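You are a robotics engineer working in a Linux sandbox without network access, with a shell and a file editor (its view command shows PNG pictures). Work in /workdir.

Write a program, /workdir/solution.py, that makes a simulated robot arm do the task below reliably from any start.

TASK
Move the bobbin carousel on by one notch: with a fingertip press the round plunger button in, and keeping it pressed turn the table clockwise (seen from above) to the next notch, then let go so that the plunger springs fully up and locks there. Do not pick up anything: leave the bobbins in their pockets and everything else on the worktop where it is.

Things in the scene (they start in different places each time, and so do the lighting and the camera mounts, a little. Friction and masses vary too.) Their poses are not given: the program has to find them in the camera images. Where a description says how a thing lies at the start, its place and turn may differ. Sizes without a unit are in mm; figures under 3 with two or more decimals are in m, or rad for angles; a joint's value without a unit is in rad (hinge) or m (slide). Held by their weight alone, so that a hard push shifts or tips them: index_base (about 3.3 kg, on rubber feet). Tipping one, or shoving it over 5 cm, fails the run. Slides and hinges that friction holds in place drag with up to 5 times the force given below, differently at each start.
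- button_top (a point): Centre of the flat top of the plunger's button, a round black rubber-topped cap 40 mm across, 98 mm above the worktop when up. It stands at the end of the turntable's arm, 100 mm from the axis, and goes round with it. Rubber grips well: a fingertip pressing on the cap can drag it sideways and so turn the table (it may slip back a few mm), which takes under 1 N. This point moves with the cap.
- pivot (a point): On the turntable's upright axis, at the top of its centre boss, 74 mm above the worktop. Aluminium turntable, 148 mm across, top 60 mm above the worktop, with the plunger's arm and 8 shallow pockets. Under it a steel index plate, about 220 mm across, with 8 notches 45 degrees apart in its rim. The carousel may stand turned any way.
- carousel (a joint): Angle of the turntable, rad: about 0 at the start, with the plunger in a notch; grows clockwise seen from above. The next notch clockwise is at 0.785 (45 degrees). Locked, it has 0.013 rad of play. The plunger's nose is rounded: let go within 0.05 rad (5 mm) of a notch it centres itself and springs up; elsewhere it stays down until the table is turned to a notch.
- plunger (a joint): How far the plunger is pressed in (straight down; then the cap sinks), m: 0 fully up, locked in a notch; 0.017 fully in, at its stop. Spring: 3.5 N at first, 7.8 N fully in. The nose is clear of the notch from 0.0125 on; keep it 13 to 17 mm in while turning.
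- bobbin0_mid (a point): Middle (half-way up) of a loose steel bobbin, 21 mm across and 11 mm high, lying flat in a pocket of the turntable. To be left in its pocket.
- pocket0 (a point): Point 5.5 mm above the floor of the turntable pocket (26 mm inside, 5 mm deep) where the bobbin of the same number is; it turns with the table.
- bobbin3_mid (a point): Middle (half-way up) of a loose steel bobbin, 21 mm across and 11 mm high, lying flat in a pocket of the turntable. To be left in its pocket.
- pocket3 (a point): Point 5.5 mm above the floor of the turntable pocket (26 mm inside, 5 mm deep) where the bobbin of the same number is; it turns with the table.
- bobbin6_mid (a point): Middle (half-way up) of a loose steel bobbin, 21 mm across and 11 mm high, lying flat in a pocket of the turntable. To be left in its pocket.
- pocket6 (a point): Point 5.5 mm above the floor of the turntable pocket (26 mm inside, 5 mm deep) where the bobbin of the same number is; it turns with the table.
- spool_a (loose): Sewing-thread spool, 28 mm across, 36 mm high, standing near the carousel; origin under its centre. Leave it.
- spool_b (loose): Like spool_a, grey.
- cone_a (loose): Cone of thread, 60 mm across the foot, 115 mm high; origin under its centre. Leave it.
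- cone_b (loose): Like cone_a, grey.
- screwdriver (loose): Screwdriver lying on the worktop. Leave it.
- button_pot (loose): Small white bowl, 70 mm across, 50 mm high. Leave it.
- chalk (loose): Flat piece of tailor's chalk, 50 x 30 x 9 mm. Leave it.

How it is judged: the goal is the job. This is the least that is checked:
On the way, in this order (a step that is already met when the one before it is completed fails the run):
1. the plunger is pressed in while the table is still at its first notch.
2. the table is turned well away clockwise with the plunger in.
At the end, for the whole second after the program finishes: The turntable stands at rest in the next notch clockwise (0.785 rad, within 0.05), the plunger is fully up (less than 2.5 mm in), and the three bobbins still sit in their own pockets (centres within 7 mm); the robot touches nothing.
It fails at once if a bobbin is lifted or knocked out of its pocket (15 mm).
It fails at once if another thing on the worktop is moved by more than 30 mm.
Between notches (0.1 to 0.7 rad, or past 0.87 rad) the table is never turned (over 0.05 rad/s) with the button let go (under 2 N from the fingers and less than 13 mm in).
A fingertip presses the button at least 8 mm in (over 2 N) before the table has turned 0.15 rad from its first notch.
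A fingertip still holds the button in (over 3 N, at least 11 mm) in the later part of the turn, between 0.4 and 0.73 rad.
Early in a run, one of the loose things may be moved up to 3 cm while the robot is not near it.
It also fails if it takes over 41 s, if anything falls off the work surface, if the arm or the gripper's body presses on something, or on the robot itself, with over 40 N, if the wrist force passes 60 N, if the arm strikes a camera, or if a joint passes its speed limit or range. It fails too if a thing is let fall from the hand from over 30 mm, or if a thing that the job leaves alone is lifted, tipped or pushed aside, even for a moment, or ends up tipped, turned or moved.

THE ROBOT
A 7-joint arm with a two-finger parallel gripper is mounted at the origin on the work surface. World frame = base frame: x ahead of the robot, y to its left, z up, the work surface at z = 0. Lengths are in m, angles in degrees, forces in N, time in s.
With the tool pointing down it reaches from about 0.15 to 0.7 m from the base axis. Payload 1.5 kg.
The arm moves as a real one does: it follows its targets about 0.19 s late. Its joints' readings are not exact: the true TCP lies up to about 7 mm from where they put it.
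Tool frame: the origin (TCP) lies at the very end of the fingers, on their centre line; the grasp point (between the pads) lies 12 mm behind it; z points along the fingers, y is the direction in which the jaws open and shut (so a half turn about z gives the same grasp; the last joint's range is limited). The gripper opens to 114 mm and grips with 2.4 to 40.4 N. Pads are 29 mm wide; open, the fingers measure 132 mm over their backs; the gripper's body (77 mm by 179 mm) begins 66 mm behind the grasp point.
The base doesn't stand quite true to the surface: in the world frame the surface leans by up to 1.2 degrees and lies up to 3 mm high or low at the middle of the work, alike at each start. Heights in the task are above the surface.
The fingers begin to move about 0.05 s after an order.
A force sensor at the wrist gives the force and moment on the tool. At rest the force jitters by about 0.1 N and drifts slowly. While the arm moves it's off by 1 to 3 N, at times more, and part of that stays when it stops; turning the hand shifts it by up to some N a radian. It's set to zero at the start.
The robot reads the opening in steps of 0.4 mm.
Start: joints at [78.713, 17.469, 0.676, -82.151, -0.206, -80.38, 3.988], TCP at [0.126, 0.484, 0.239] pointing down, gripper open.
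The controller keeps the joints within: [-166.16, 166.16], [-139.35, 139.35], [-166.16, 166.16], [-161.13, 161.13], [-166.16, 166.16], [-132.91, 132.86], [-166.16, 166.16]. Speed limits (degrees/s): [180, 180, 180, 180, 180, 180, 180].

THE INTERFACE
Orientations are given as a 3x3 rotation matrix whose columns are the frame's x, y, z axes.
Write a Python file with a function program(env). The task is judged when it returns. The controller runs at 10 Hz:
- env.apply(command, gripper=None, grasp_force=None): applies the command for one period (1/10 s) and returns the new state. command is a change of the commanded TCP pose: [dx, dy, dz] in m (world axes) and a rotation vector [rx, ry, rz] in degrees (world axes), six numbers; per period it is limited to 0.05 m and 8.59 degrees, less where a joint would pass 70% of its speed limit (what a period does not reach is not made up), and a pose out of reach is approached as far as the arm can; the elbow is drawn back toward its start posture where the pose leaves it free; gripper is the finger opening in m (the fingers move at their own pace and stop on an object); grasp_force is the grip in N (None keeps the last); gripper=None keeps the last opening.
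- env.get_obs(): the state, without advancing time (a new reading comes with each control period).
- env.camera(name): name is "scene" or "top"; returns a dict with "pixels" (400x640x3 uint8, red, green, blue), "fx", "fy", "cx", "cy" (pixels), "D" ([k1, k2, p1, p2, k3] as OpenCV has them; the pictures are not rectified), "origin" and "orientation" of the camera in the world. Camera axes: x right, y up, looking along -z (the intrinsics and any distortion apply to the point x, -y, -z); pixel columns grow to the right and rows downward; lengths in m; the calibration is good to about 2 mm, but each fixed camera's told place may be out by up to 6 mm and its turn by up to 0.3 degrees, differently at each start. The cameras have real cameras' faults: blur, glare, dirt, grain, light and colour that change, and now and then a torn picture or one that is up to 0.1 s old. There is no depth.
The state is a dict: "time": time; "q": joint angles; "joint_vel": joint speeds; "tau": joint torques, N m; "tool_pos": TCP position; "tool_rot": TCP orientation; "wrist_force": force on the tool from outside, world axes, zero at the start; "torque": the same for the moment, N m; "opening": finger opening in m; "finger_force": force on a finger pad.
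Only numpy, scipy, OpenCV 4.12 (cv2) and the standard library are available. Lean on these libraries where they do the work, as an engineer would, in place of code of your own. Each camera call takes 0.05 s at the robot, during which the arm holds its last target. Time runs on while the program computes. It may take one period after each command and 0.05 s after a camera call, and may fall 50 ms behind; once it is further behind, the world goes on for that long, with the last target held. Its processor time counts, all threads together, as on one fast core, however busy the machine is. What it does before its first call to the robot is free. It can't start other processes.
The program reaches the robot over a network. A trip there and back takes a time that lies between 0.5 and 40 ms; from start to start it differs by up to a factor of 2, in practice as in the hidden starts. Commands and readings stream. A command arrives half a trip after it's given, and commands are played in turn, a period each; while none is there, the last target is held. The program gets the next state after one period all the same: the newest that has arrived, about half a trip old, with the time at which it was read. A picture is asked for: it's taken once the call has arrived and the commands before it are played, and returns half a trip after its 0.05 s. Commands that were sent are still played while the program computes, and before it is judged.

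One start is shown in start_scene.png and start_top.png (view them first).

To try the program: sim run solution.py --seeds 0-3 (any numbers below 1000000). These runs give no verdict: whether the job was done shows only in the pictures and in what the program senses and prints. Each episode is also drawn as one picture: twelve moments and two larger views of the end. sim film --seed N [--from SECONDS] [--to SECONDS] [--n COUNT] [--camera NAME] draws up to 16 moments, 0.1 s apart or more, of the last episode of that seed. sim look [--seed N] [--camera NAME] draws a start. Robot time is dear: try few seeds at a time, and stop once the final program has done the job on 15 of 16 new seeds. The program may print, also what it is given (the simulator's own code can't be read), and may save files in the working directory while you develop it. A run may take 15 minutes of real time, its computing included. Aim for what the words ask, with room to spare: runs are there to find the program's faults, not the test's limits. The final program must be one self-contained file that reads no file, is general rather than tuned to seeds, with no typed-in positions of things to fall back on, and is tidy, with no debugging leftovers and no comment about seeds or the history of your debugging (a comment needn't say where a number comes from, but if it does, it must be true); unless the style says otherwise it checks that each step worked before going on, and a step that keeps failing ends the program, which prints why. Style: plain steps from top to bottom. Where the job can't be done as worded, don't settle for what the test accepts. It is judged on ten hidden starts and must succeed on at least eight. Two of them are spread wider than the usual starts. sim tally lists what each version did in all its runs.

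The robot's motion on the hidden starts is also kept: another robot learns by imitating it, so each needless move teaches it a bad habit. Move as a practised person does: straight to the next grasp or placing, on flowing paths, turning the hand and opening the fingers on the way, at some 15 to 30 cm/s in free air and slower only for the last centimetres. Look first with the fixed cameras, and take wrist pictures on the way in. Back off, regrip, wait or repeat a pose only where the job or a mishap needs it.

View /workdir/start_scene.png

View /workdir/start_top.png

```bash
cd /workdir; ls -la; sim --help; sim run --help; sim look --help; nproc; python3 -c "import matplotlib, PIL"
```

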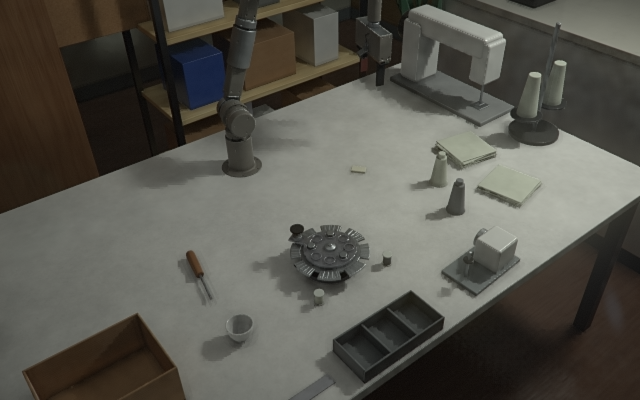

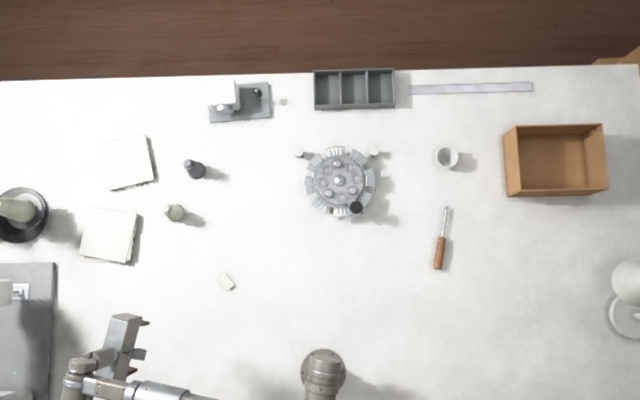

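```text
total 496
drwxr-xr-x  3 agent agent   4096 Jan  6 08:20 .
drwxr-xr-x 23 root  root    4096 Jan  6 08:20 ..
drwxr-xr-x  2 agent agent   4096 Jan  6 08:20 pics
-rw-r--r--  1 agent agent 280672 Jan  1  1970 start_scene.png
-rw-r--r--  1 agent agent 212825 Jan  1  1970 start_top.png
usage: sim [-h] {run,look,film,tally} ...

positional arguments:
  {run,look,film,tally}

options:
  -h, --help            show this help message and exit
usage: sim run [-h] [--seeds SEEDS] [--film] program

positional arguments:
  program

options:
  -h, --help     show this help message and exit
  --seeds SEEDS
  --film
usage: sim look [-h] [--seed SEED] [--camera CAMERA]

options:
  -h, --help       show this help message and exit
  --seed SEED
  --camera CAMERA
4
Traceback (most recent call last):
  File "<string>", line 1, in <module>
    import matplotlib, PIL
ModuleNotFoundError: No module named 'matplotlib'
```

```bash
cd /workdir; mkdir -p data; cat > grab.py <<'E'
import numpy as np, pickle, time, os
def program(env):
    o=env.get_obs()
    d={'obs':o,'scene':[env.camera('scene') for _ in range(3)],'top':[env.camera('top') for _ in range(3)]}
    n=len(os.listdir('data'))
    pickle.dump(d,open('data/%d_%d.pkl'%(time.time()*1000,os.getpid()),'wb'))
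    if n<1:
        print(o)
    for c in ('scene','top'): print({k:v for k,v in d[c][0].items() if k!='pixels'})
E
sim run grab.py --seeds 0-3; ls data pics
```

```text
seed 0: ran (1.66 s)
  peaks (forces smoothed over 0.04 s; joint_speed as a share of its limit): {'wrist_N': 0.14, 'joint_speed': 0.01}
  printed:
    {'fx': 600.9, 'fy': 600.9, 'cx': 331.6, 'cy': 211.7, 'D': array([0.0297, 0.    , 0.    , 0.    , 0.    ]), 'origin': array([ 1.5448467 , -0.81457414,  1.18046108]), 'orientation': array([[ 0.618995  , -0.50014984,  0.60555373],
           [ 0.78538279,  0.39846409, -0.47370903],
           [-0.00436592,  0.768815  ,  0.63945636]])}
    {'fx': 535.39, 'fy': 535.39, 'cx': 319.5, 'cy': 199.5, 'D': array([0., 0., 0., 0., 0.]), 'origin': array([ 0.29931327, -0.00668219,  1.6779965 ]), 'orientation': array([[-0.00730809,  0.99068299, -0.13599196],
           [-0.99995283, -0.00637003,  0.00733183],
           [ 0.00639725,  0.13603913,  0.99068281]])}
seed 1: ran (1.65 s)
  peaks (forces smoothed over 0.04 s; joint_speed as a share of its limit): {'wrist_N': 0.14, 'joint_speed': 0.01}
  printed:
    {'fx': 600.9, 'fy': 600.9, 'cx': 331.6, 'cy': 211.7, 'D': array([0.0297, 0.    , 0.    , 0.    , 0.    ]), 'origin': array([ 1.54746485, -0.83620303,  1.14219495]), 'orientation': array([[ 0.62833138, -0.4855769 ,  0.60779499],
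           [ 0.77794538,  0.39136993, -0.49155932],
           [ 0.00081717,  0.78169345,  0.62366231]])}
    {'fx': 535.39, 'fy': 535.39, 'cx': 319.5, 'cy': 199.5, 'D': array([0., 0., 0., 0., 0.]), 'origin': array([0.28190361, 0.00400864, 1.69907606]), 'orientation': array([[-1.99932738e-02,  9.89660007e-01, -1.42032885e-01],
           [-9.99799863e-01, -1.96897398e-02,  3.54230938e-03],
           [ 7.09091385e-04,  1.42075281e-01,  9.89855601e-01]])}
seed 2: ran (1.66 s)
  peaks (forces smoothed over 0.04 s; joint_speed as a share of its limit): {'wrist_N': 0.14, 'joint_speed': 0.01}
  printed:
    {'time': 0.0, 'q': array([ 7.87979143e+01,  1.74701562e+01,  8.31275186e-01, -8.21576908e+01,
            6.55943999e-02, -8.02129148e+01,  3.86166561e+00]), 'joint_vel': array([ 0.37717146,  0.0159659 ,  0.09286245, -0.03208703,  0.14036254,
            0.02802373,  0.10230359]), 'tau': array([-1.82844310e-01, -1.98885407e+01, -6.38855707e-01,  1.05594169e+01,
           -3.81995588e-01, -5.83676737e-03, -3.82439726e-03]), 'tool_pos': array([0.12279597, 0.48562567, 0.23824348]), 'tool_rot': array([[ 0.24670432,  0.96907848, -0.00488572],
           [ 0.96908775, -0.24668775,  0.00375399],
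           [ 0.00243266, -0.00566082, -0.99998102]]), 'wrist_force': array([0., 0., 0.]), 'torque': array([ 0.00111876,  0.00583664, -0.00317885]), 'finger_force': 0.0, 'opening': 0.114345}
    {'fx': 600.9, 'fy': 600.9, 'cx': 331.6, 'cy': 211.7, 'D': array([0.0297, 0.    , 0.    , 0.    , 0.    ]), 'origin': array([ 1.56408965, -0.80849746,  1.16610783]), 'orientation': array([[ 0.62131606, -0.48897085,  0.61226943],
           [ 0.78315158,  0.41274982, -0.46509267],
           [-0.02529734,  0.76846932,  0.63938639]])}
    {'fx': 535.39, 'fy': 535.39, 'cx': 319.5, 'cy': 199.5, 'D': array([0., 0., 0., 0., 0.]), 'origin': array([0.29335696, 0.02099334, 1.70423786]), 'orientation': array([[ 0.01460159,  0.99003053, -0.14009408],
           [-0.99957441,  0.01799171,  0.0229629 ],
           [ 0.0252545 ,  0.13969916,  0.98987189]])}
seed 3: ran (1.69 s)
  peaks (forces smoothed over 0.04 s; joint_speed as a share of its limit): {'wrist_N': 0.14, 'joint_speed': 0.01}
  printed:
    {'fx': 600.9, 'fy': 600.9, 'cx': 331.6, 'cy': 211.7, 'D': array([0.0297, 0.    , 0.    , 0.    , 0.    ]), 'origin': array([ 1.56331952, -0.82393078,  1.16747292]), 'orientation': array([[ 0.61753634, -0.49768912,  0.60906026],
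           [ 0.78644803,  0.4026948 , -0.46833364],
           [-0.01218084,  0.76820729,  0.6400853 ]])}
    {'fx': 535.39, 'fy': 535.39, 'cx': 319.5, 'cy': 199.5, 'D': array([0., 0., 0., 0., 0.]), 'origin': array([0.30639092, 0.0042003 , 1.70518288]), 'orientation': array([[ 2.32609259e-02,  9.92788510e-01, -1.17600610e-01],
           [-9.99727348e-01,  2.33393296e-02, -7.10587504e-04],
           [ 2.03925630e-03,  1.17585075e-01,  9.93060719e-01]])}
4 run
data:
1799223720126_867.pkl
1799223720163_866.pkl
1799223720438_865.pkl
1799223720508_864.pkl

pics:
```

```bash
cd /workdir; sim run grab.py --seeds 4-15 | grep -c ran; cat > v.py <<'E'
import numpy as np, pickle, glob, cv2
fs=sorted(glob.glob('data/*.pkl'))
for c in ('top','scene'):
    ims=[pickle.load(open(f,'rb'))[c][0]['pixels'][:,:,::-1] for f in fs]
    ims=[cv2.resize(i,(480,300),interpolation=cv2.INTER_AREA) for i in ims]
    cv2.imwrite(c+'.png',np.vstack([np.hstack(ims[i:i+4]) for i in range(0,16,4)]))
E
python3 v.py; ls pics; sim tally
```

View /workdir/top.png

View /workdir/scene.png

```text
12
version 1, grab.py: 16 runs, on seeds 0-15; peak wrist force 0 N, highest fall 0 mm, largest shift of a thing to be left alone 0 mm
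The program as it stands hasn't run.
```

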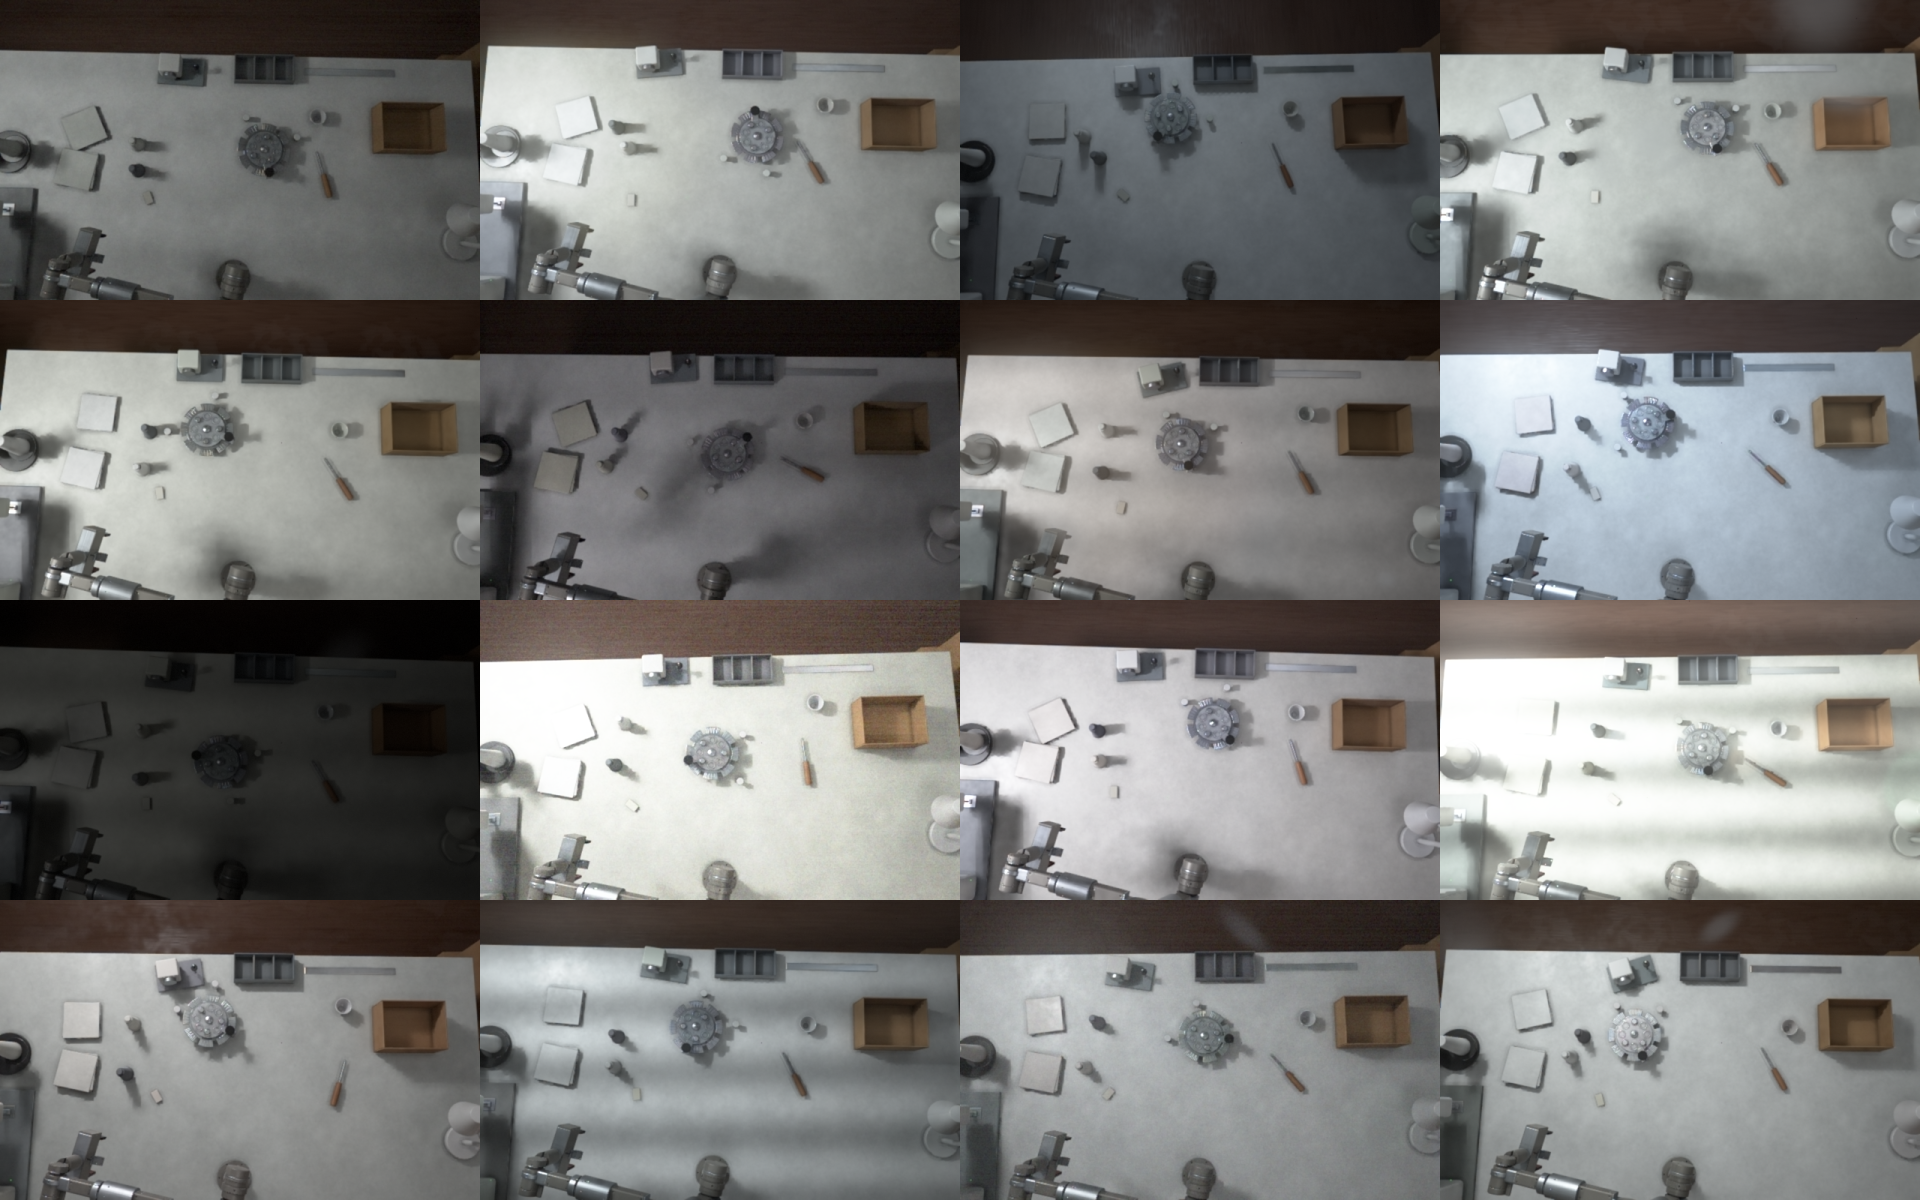

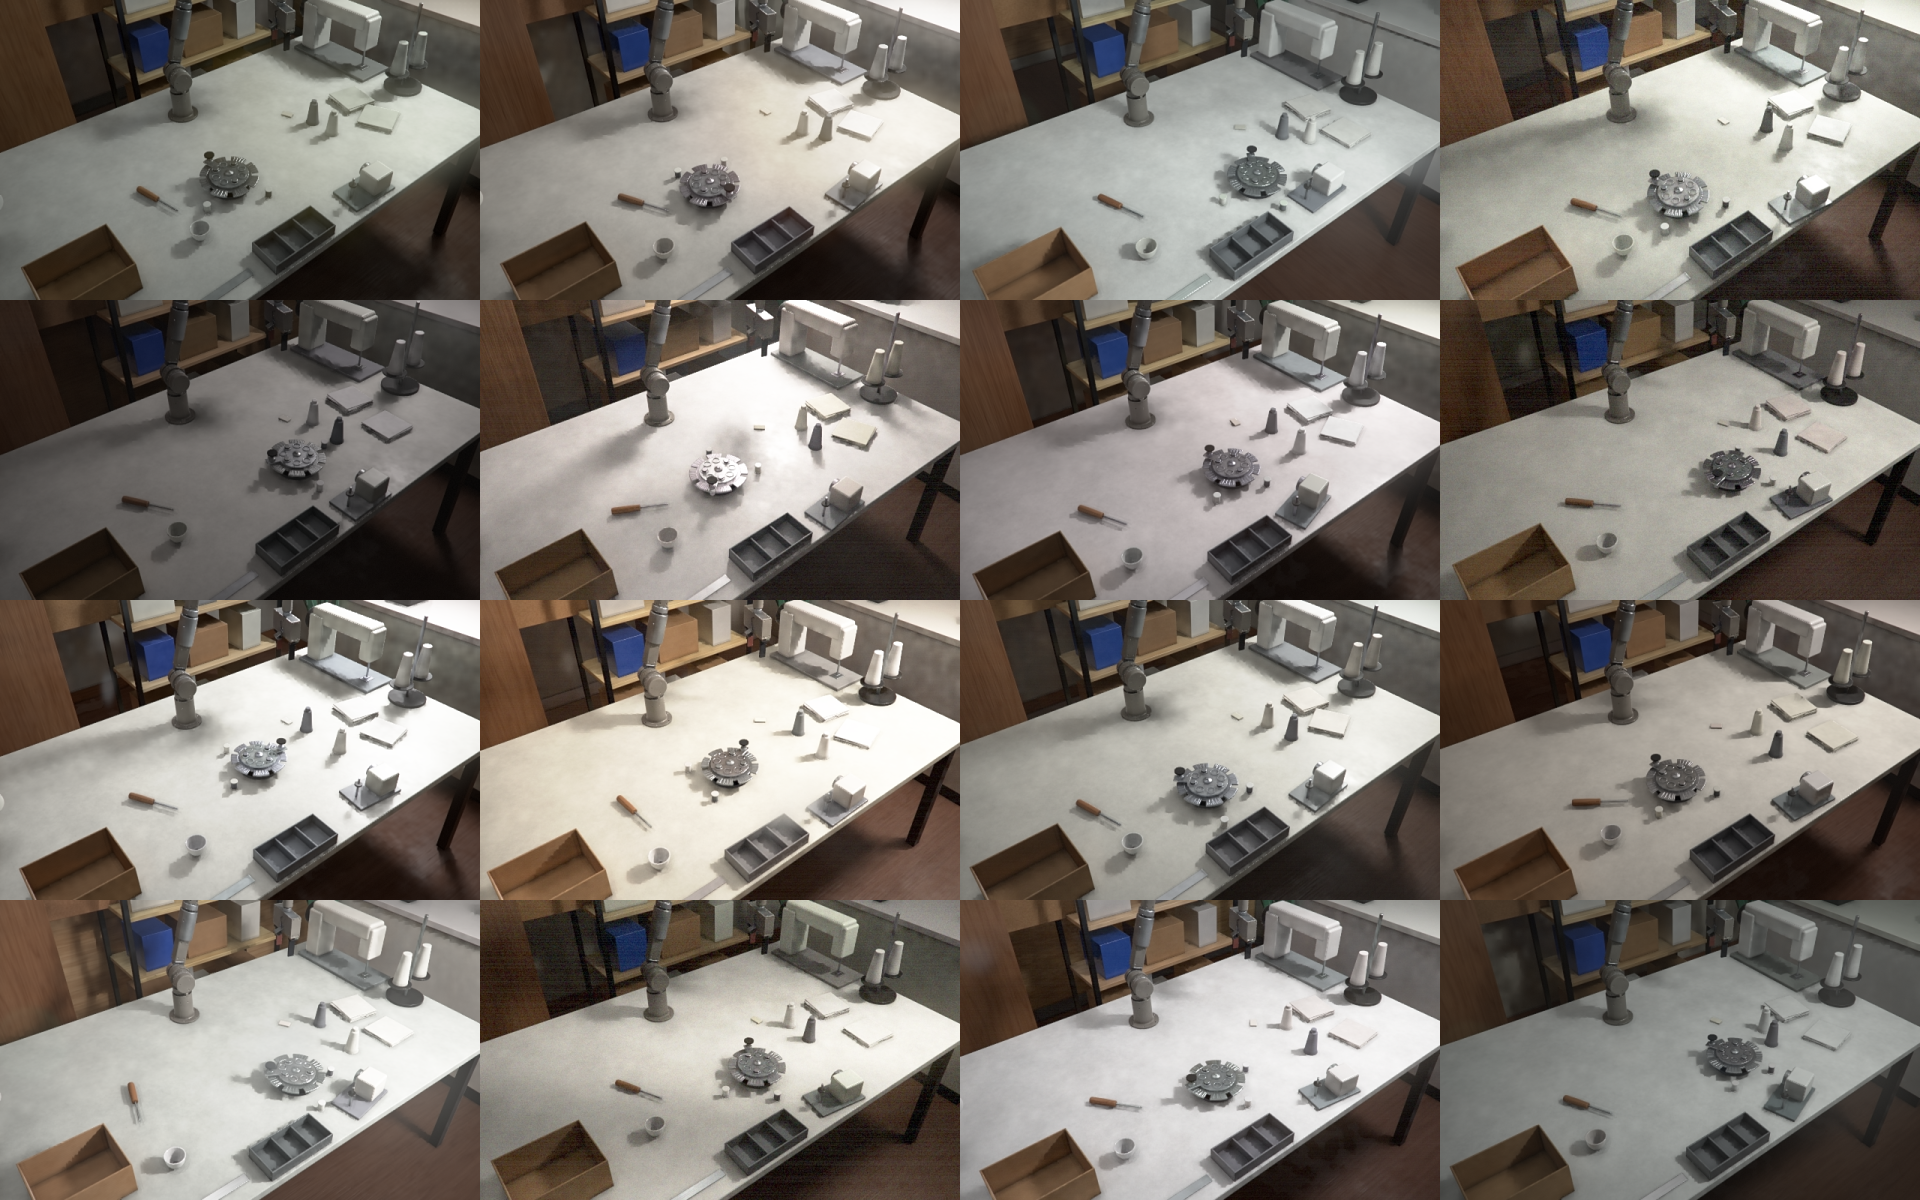

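```bash
cd /workdir; cat > lib.py <<'E'
import numpy as np, pickle, glob, cv2
def load():
    return [pickle.load(open(f,'rb')) for f in sorted(glob.glob('data/*.pkl'))]
def project(cam,P):
    p=(P-cam['origin'])@cam['orientation']*[1,-1,-1]
    x=p[...,:2]/p[...,2:]
    x=x*(1+cam['D'][0]*(x**2).sum(-1,keepdims=True))
    return x*[cam['fx'],cam['fy']]+[cam['cx'],cam['cy']]
def rect(cam,img,c,half,res,z):
    n=int(round(half/res)); a=np.arange(-n,n+1)*res
    X,Y=np.meshgrid(c[0]-a,c[1]-a,indexing='ij')
    uv=project(cam,np.stack([X,Y,0*X+z],-1)).astype(np.float32)
    return cv2.remap(img,uv,None,cv2.INTER_CUBIC,borderMode=cv2.BORDER_REPLICATE)
def mean(cs): return np.mean([c['pixels'].astype(np.float32) for c in cs],0)
E
cat > v.py <<'E'
from lib import *
D=load(); T=[];S=[];C=[]
for d in D:
    cam=d['top'][0]; im=mean(d['top']); g=np.log(im.mean(2)+5)
    r=rect(cam,g,(.5,0),.4,.003,.04)
    a=np.arange(-45,46)*.003; R=np.hypot(*np.meshgrid(a,a))
    k=((R>.112)&(R<.13)).astype('f4');k/=k.sum(); k2=((R>.08)&(R<.108)).astype('f4');k2/=k2.sum()
    s=cv2.filter2D(r,-1,k-k2); n=s.shape[0]//2
    s[:70]=0; s[:,:50]=0;s[:,-50:]=0;s[-50:]=0
    i,j=np.unravel_index(s.argmax(),s.shape); c=np.array([.5-(i-n)*.003,-(j-n)*.003]); print(c.round(3),s.max()); C.append(c)
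    t=rect(cam,im,c,.15,.00075,.04)[:400,:400]; T.append(np.clip(t/np.percentile(t,98)*255,0,255)[:,:,::-1])
    cam=d['scene'][0]; im=mean(d['scene']); u=project(cam,np.r_[c,.05])
    t=cv2.resize(cv2.getRectSubPix(im[:,:,0],(100,100),tuple(u)),(400,400),interpolation=cv2.INTER_CUBIC); S.append(np.clip(t/np.percentile(t,98)*255,0,255))
np.save('C.npy',C)
for n,ims in(('top',T),('scene',S)):
    cv2.imwrite(n+'.png',np.vstack([np.hstack(ims[i:i+4]) for i in range(0,16,4)]))
E
python3 v.py
```

View /workdir/top.png

View /workdir/scene.png

```text
[ 0.527 -0.12 ] 0.34023535
[ 0.578 -0.147] 0.24584809
[0.596 0.099] 0.25946847
[ 0.614 -0.138] 0.20921981
[0.605 0.141] 0.28871766
[ 0.521 -0.063] 0.2506578
[0.539 0.018] 0.24631254
[0.59  0.078] 0.29620278
[0.479 0.06 ] 0.27603623
[0.527 0.03 ] 0.19646358
[ 0.611 -0.081] 0.2590558
[ 0.515 -0.135] 0.1642912
[0.593 0.075] 0.23464537
[0.56  0.045] 0.2909953
[ 0.554 -0.066] 0.2390171
[0.53  0.165] 0.23559368
[ WARN:0@0.703] global loadsave.cpp:1063 imwrite_ Unsupported depth image for selected encoder is fallbacked to CV_8U.
```

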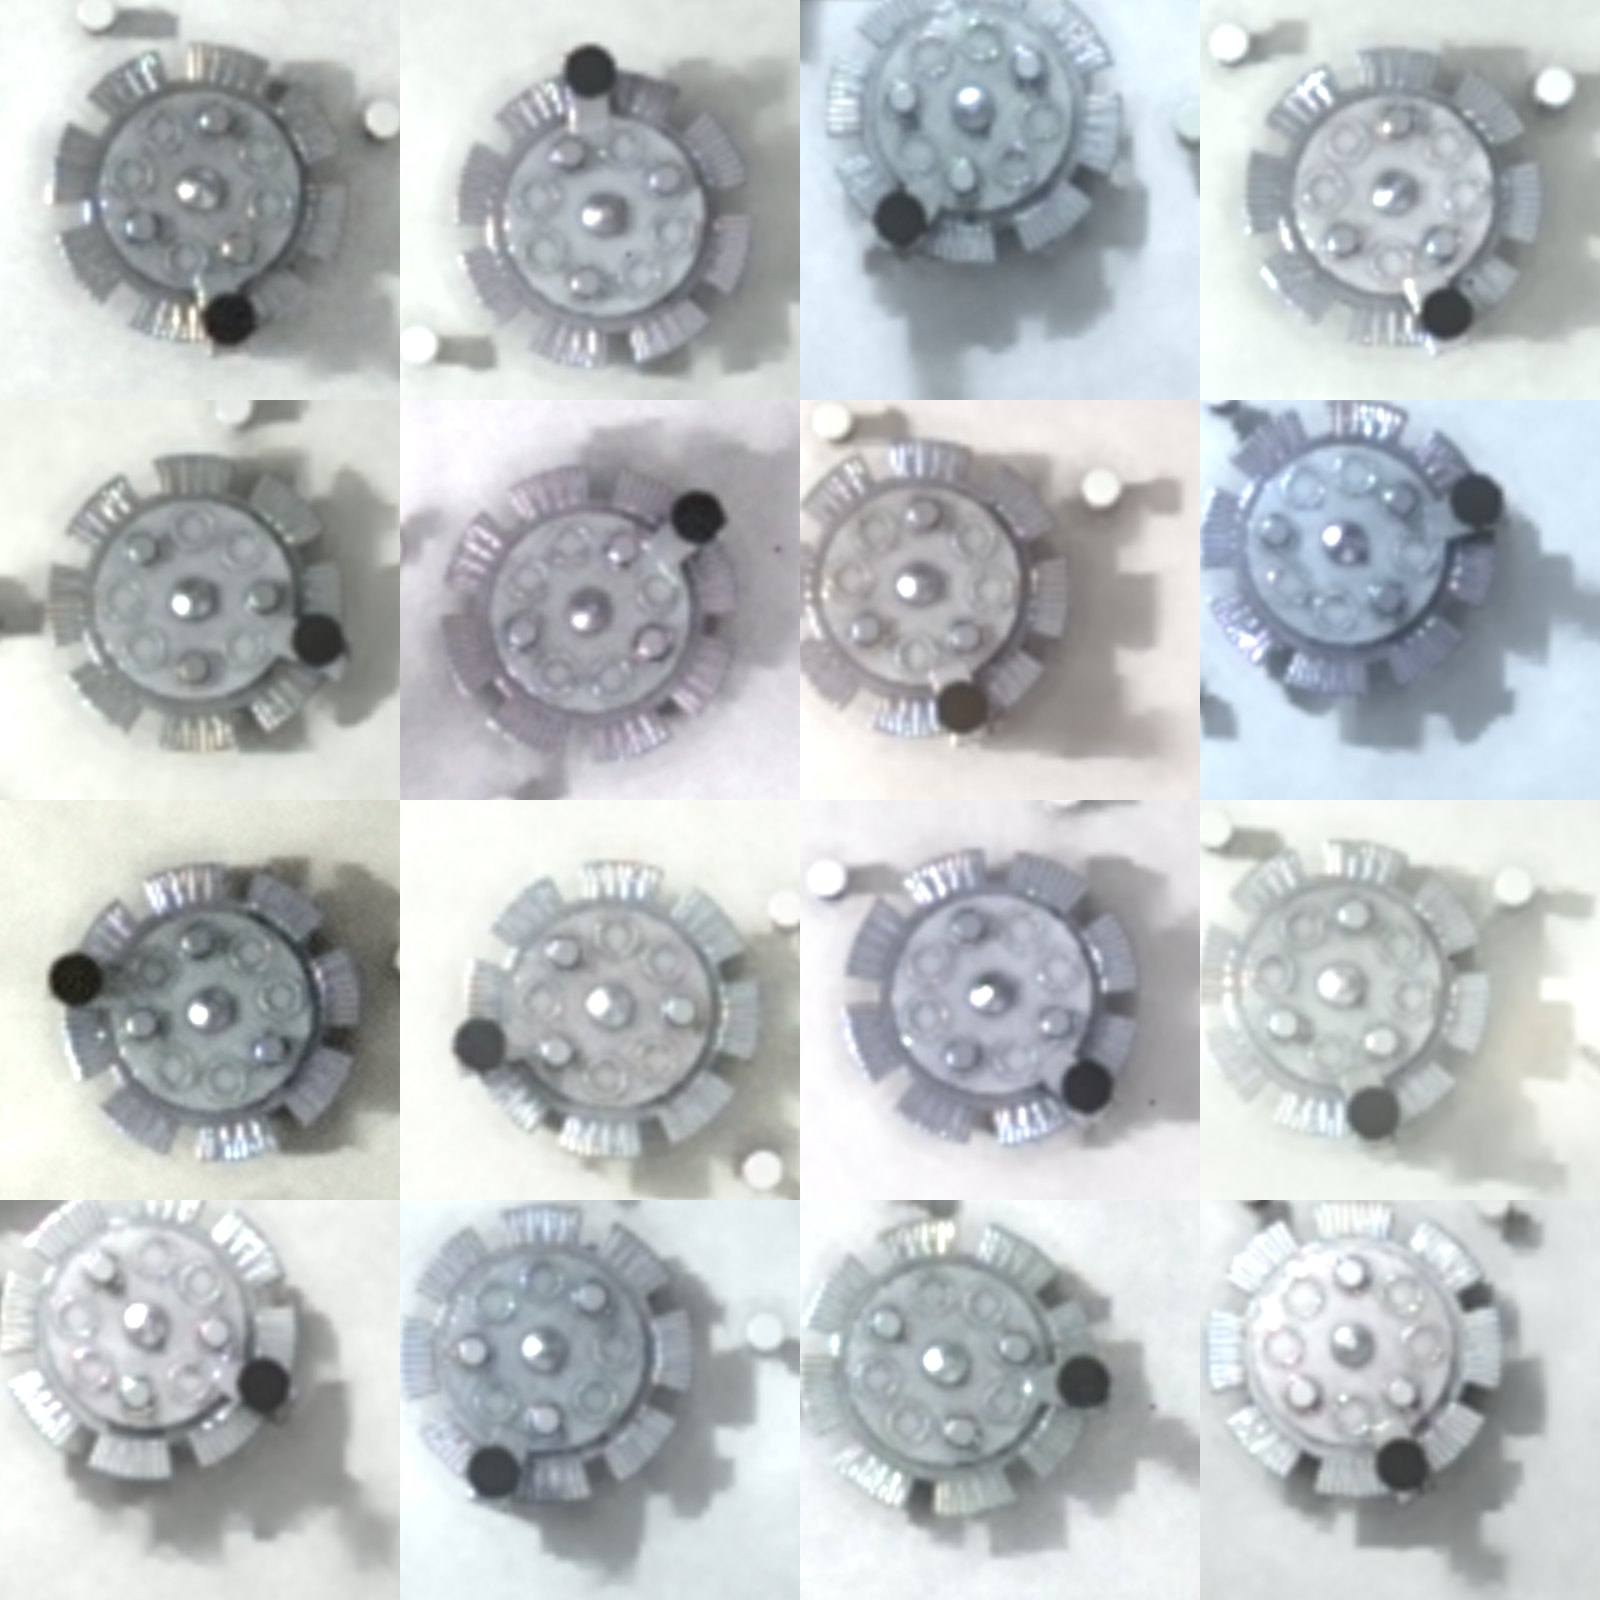

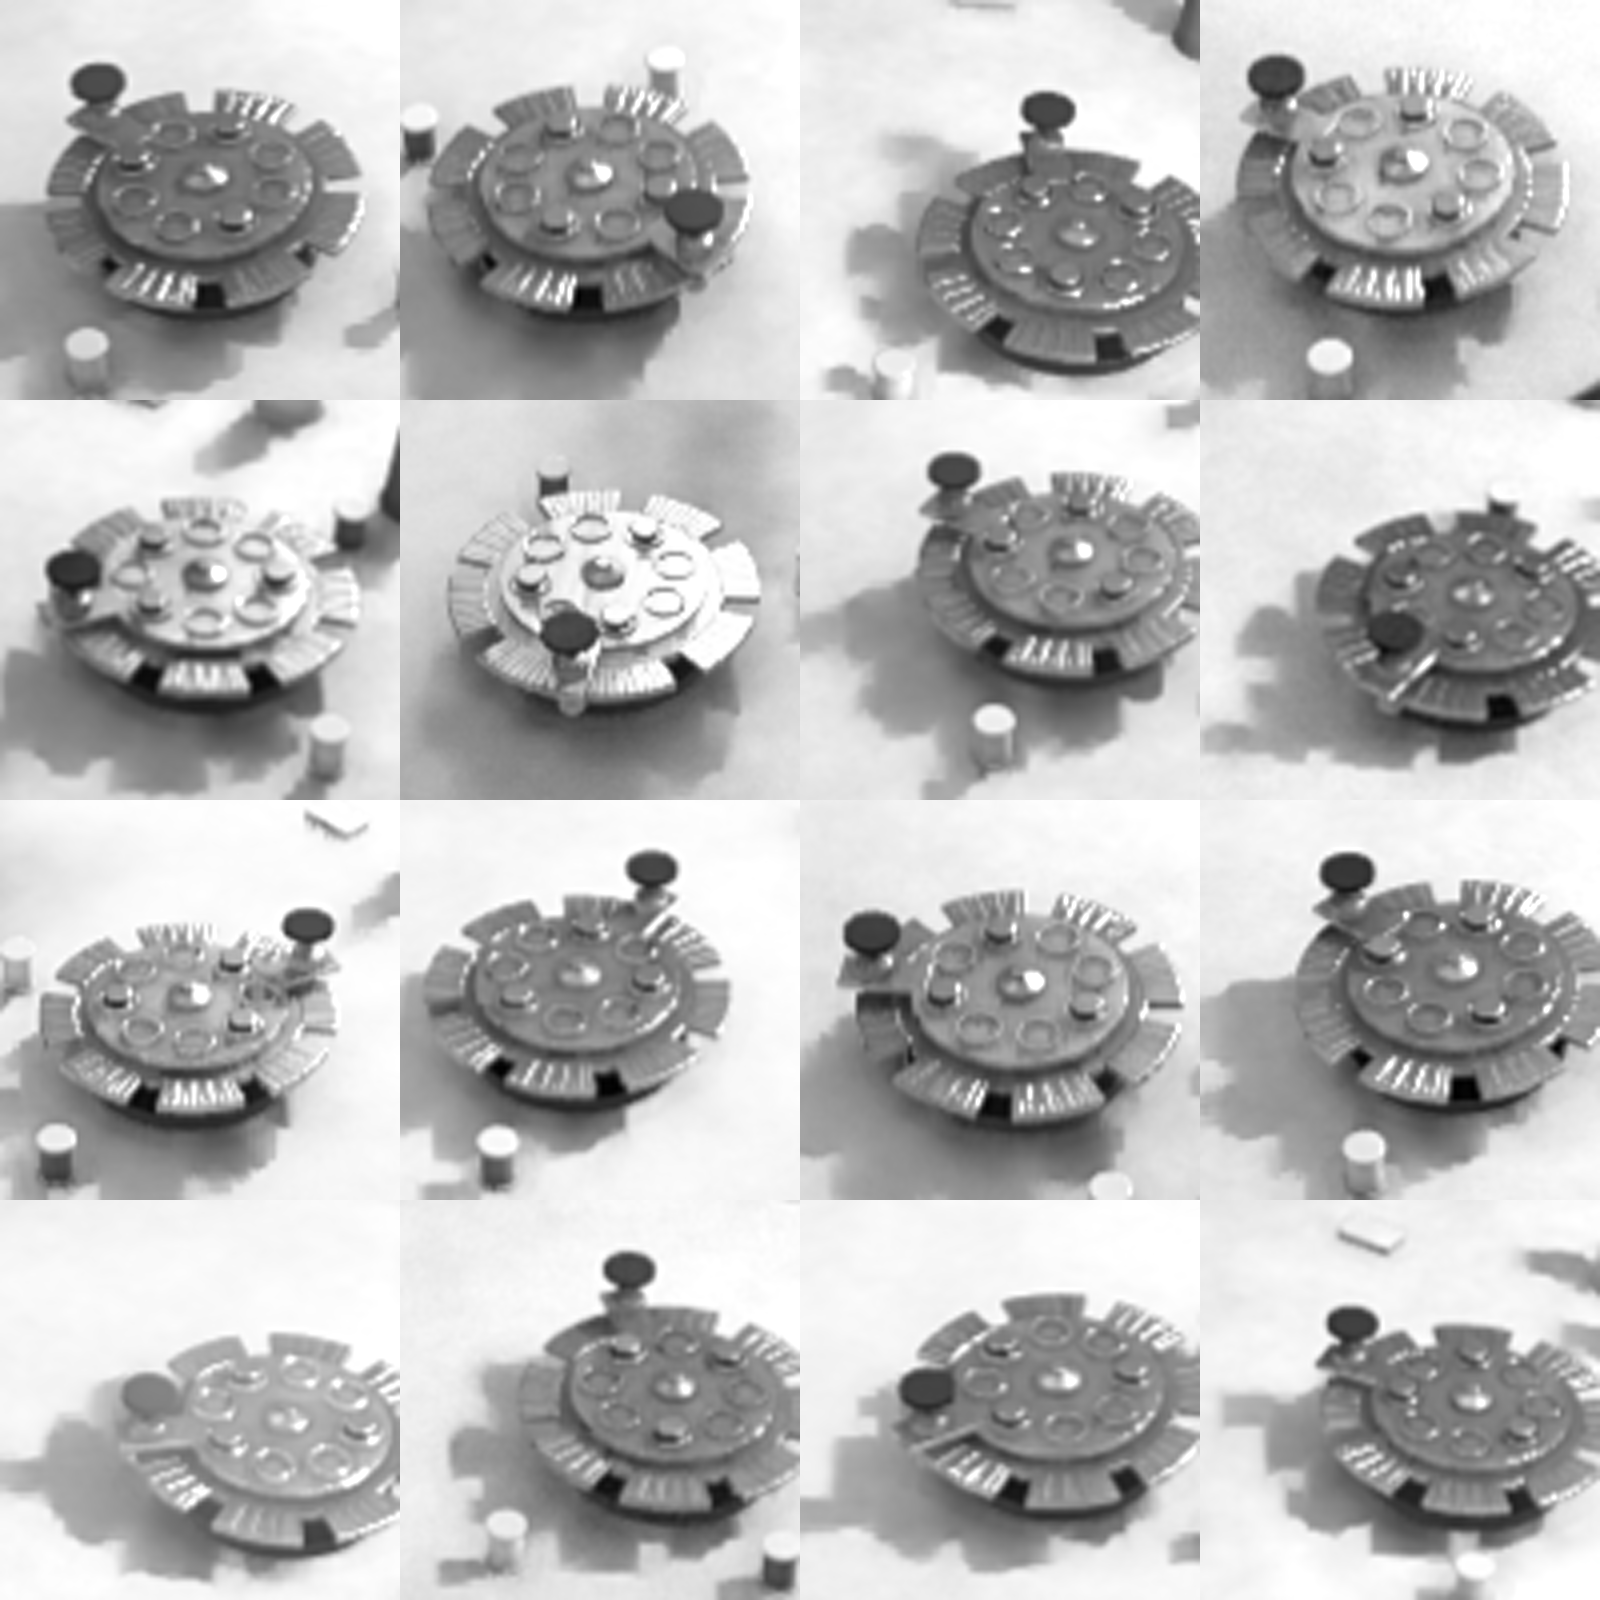

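```bash
cd /workdir; cat > fit.py <<'E'
from lib import *
from scipy import ndimage, optimize
import time
def ring(r,z,a,c=(0,0)):
    n=np.c_[np.cos(a),np.sin(a),0*a]; return n*r+[c[0],c[1],z],n
def model(R=.11,Z=.047,W=.010,RT=.074,RC=.02):
    cap=ring(RC,.098,np.radians(np.arange(0,360,10)),(.1,0))
    tab=ring(RT,.06,np.radians(np.arange(20,341,4)))
    rim=ring(R,Z,np.radians((np.arange(8)[:,None]*45+np.arange(9,37,3)).ravel()))
    P=[];N=[]
    for k in range(1,8):
        a=k*np.pi/4;u=np.array([np.cos(a),np.sin(a),0]);t=np.array([-u[1],u[0],0])
        for s in(-1,1):
            for r in(.096,.1,.104): P.append(u*r+t*s*W+[0,0,Z]);N.append(t)
    return cap,tab,rim,(np.array(P),np.array(N))
def place(P,p):
    c,s=np.cos(p[2]),np.sin(p[2]); return P@np.array([[c,s,0],[-s,c,0],[0,0,1]])+[p[0],p[1],0]
def samp(g,cam,P):
    uv=project(cam,P); return ndimage.map_coordinates(g,[uv[...,1],uv[...,0]],order=3,prefilter=False,mode='nearest')
def score(g,cam,M,p,parts=False):
    s=[]
    for i,(P,N) in enumerate(M):
        d=samp(g,cam,place(P+.002*N,p))-samp(g,cam,place(P-.002*N,p))
        s.append(np.mean(np.tanh(d/.6)) if i==0 else np.mean(np.tanh(np.abs(d)/.25)))
    return s if parts else np.dot(s,[2,1,1,.5])
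def gray(cs): return ndimage.spline_filter(np.log(mean(cs).mean(2)+5))
def refine(g,cam,M,p):
    sc=np.array([.001,.001,.01])
    r=optimize.minimize(lambda x:-score(g,cam,M,p+x*sc),np.zeros(3),method='Nelder-Mead',options=dict(initial_simplex=np.vstack([np.zeros(3),2*np.eye(3)]),xatol=.05,fatol=1e-3))
    return p+r.x*sc,-r.fun
if __name__=='__main__':
    D=load();C=np.load('C.npy');M=model();out=[]
    for d,c in zip(D,C):
        cam=d['top'][0];g=gray(d['top'])
        r=cv2.GaussianBlur(rect(cam,g.astype('f4'),c,.14,.001,.098),(0,0),8); i,j=np.unravel_index(r.argmin(),r.shape); b=c-(np.array([i,j])-140)*.001
        ps=[np.r_[b-.1*np.array([np.cos(a),np.sin(a)]),a] for a in np.radians(np.arange(0,360,1.5))]
        p=max(ps,key=lambda p:score(g,cam,M,p)); p,s=refine(g,cam,M,p)
        cam2=d['scene'][0];g2=gray(d['scene'])
        q=max([p+[x,y,0] for x in np.arange(-.024,.025,.003) for y in np.arange(-.024,.025,.003)],key=lambda p:score(g2,cam2,M,p)); q,s2=refine(g2,cam2,M,q)
        print(p.round(4),np.round(score(g,cam,M,p,1),2),((q-p)*[1000,1000,57.3]).round(1),np.round(score(g2,cam2,M,q,1),2)); out.append([p,q])
    np.save('P.npy',out)
    for name,k in(('top',0),('scene',1)):
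        G=[gray(d[name]) for d in D]
        for par,vals in dict(R=np.arange(.106,.115,.001),Z=np.arange(.036,.058,.003),W=np.arange(.007,.014,.001),RT=np.arange(.070,.078,.001),RC=np.arange(.018,.023,.001)).items():
            print(name,par,[(round(v*1000),round(float(np.mean([refine(g,d[name][0],model(**{par:v}),o[k])[1] for g,d,o in zip(G,D,out)])),3)) for v in vals])
E
python3 fit.py
```

```text
[ 0.5314 -0.118   3.3204] [0.72 0.77 0.47 0.55] [-7.   4.3  0.5] [0.82 0.76 0.58 0.65]
[ 0.5632 -0.1482  0.1388] [0.68 0.75 0.49 0.51] [ 4.2 -0.1 -0.6] [0.68 0.63 0.58 0.63]
[0.6583 0.1175 2.6088] [0.55 0.44 0.42 0.42] [ 12.  -15.8  -0.1] [0.81 0.65 0.5  0.65]
[ 0.6148 -0.132   3.494 ] [0.66 0.77 0.43 0.45] [-14.7   6.2   0.6] [0.86 0.74 0.5  0.61]
[0.6017 0.1438 4.3337] [0.63 0.75 0.51 0.63] [-2.1  5.8  1.2] [0.81 0.72 0.54 0.73]
[ 0.5104 -0.0546  5.4071] [0.71 0.67 0.3  0.36] [ 2.6 -0.9  0.8] [0.8  0.48 0.55 0.5 ]
[0.5473 0.0764 3.4637] [0.57 0.67 0.44 0.48] [-2.9  2.2  0.3] [0.84 0.64 0.54 0.66]
[0.6282 0.1172 4.9557] [0.56 0.76 0.41 0.56] [ 0.6 -6.5  1.3] [0.63 0.7  0.62 0.72]
[0.4692 0.0508 1.3775] [0.75 0.75 0.53 0.65] [17.8 -9.3 -1. ] [0.85 0.61 0.56 0.56]
[0.5191 0.0215 1.897 ] [0.6  0.57 0.4  0.53] [-8.5  1.1 -0.3] [0.86 0.71 0.5  0.68]
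[ 0.6125 -0.074   3.8786] [0.63 0.76 0.43 0.6 ] [6.7 3.9 1.4] [0.86 0.72 0.58 0.71]
[ 0.5233 -0.0901  3.3527] [0.53 0.41 0.31 0.4 ] [ 3.9 -5.9  0.4] [0.91 0.68 0.55 0.6 ]
[0.6443 0.1138 4.1804] [0.65 0.5  0.5  0.49] [ 11.9 -13.2   1.2] [0.33 0.59 0.48 0.69]
[0.5931 0.086  2.784 ] [0.6  0.42 0.38 0.48] [ 1.5 -2.4 -0.2] [0.87 0.64 0.51 0.66]
[ 0.578  -0.0259  4.5185] [0.63 0.57 0.4  0.51] [-2.4 -5.2  1.1] [0.77 0.68 0.59 0.72]
[0.5673 0.198  3.5466] [0.64 0.36 0.48 0.67] [ 9.2 -4.8 -0.4] [0.83 0.59 0.55 0.74]
top R [(106, 2.414), (107, 2.485), (108, 2.539), (109, 2.571), (110, 2.575), (111, 2.564), (112, 2.544), (113, 2.502), (114, 2.443), (115, 2.379)]
top Z [(36, 2.509), (39, 2.528), (42, 2.548), (45, 2.565), (48, 2.579), (51, 2.587), (54, 2.589), (57, 2.584)]
top W [(7, 2.487), (8, 2.534), (9, 2.565), (10, 2.575), (11, 2.566), (12, 2.54), (13, 2.496)]
top RT [(70, 2.24), (71, 2.349), (72, 2.481), (73, 2.57), (74, 2.575), (75, 2.497), (76, 2.38), (77, 2.312)]
top RC [(18, 2.663), (19, 2.682), (20, 2.575), (21, 2.341), (22, 2.041), (23, 1.823)]
scene R [(106, 2.951), (107, 2.998), (108, 3.037), (109, 3.066), (110, 3.099), (111, 3.133), (112, 3.167), (113, 3.167), (114, 3.126), (115, 3.068)]
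scene Z [(36, 2.763), (39, 2.788), (42, 2.929), (45, 3.058), (48, 3.121), (51, 3.22), (54, 3.223), (57, 3.078)]
scene W [(7, 3.075), (8, 3.097), (9, 3.104), (10, 3.099), (11, 3.084), (12, 3.062), (13, 3.037)]
scene RT [(70, 2.908), (71, 2.951), (72, 3.004), (73, 3.059), (74, 3.099), (75, 3.088), (76, 3.06), (77, 3.024)]
scene RC [(18, 2.697), (19, 2.967), (20, 3.099), (21, 3.079), (22, 2.875), (23, 2.565)]
```

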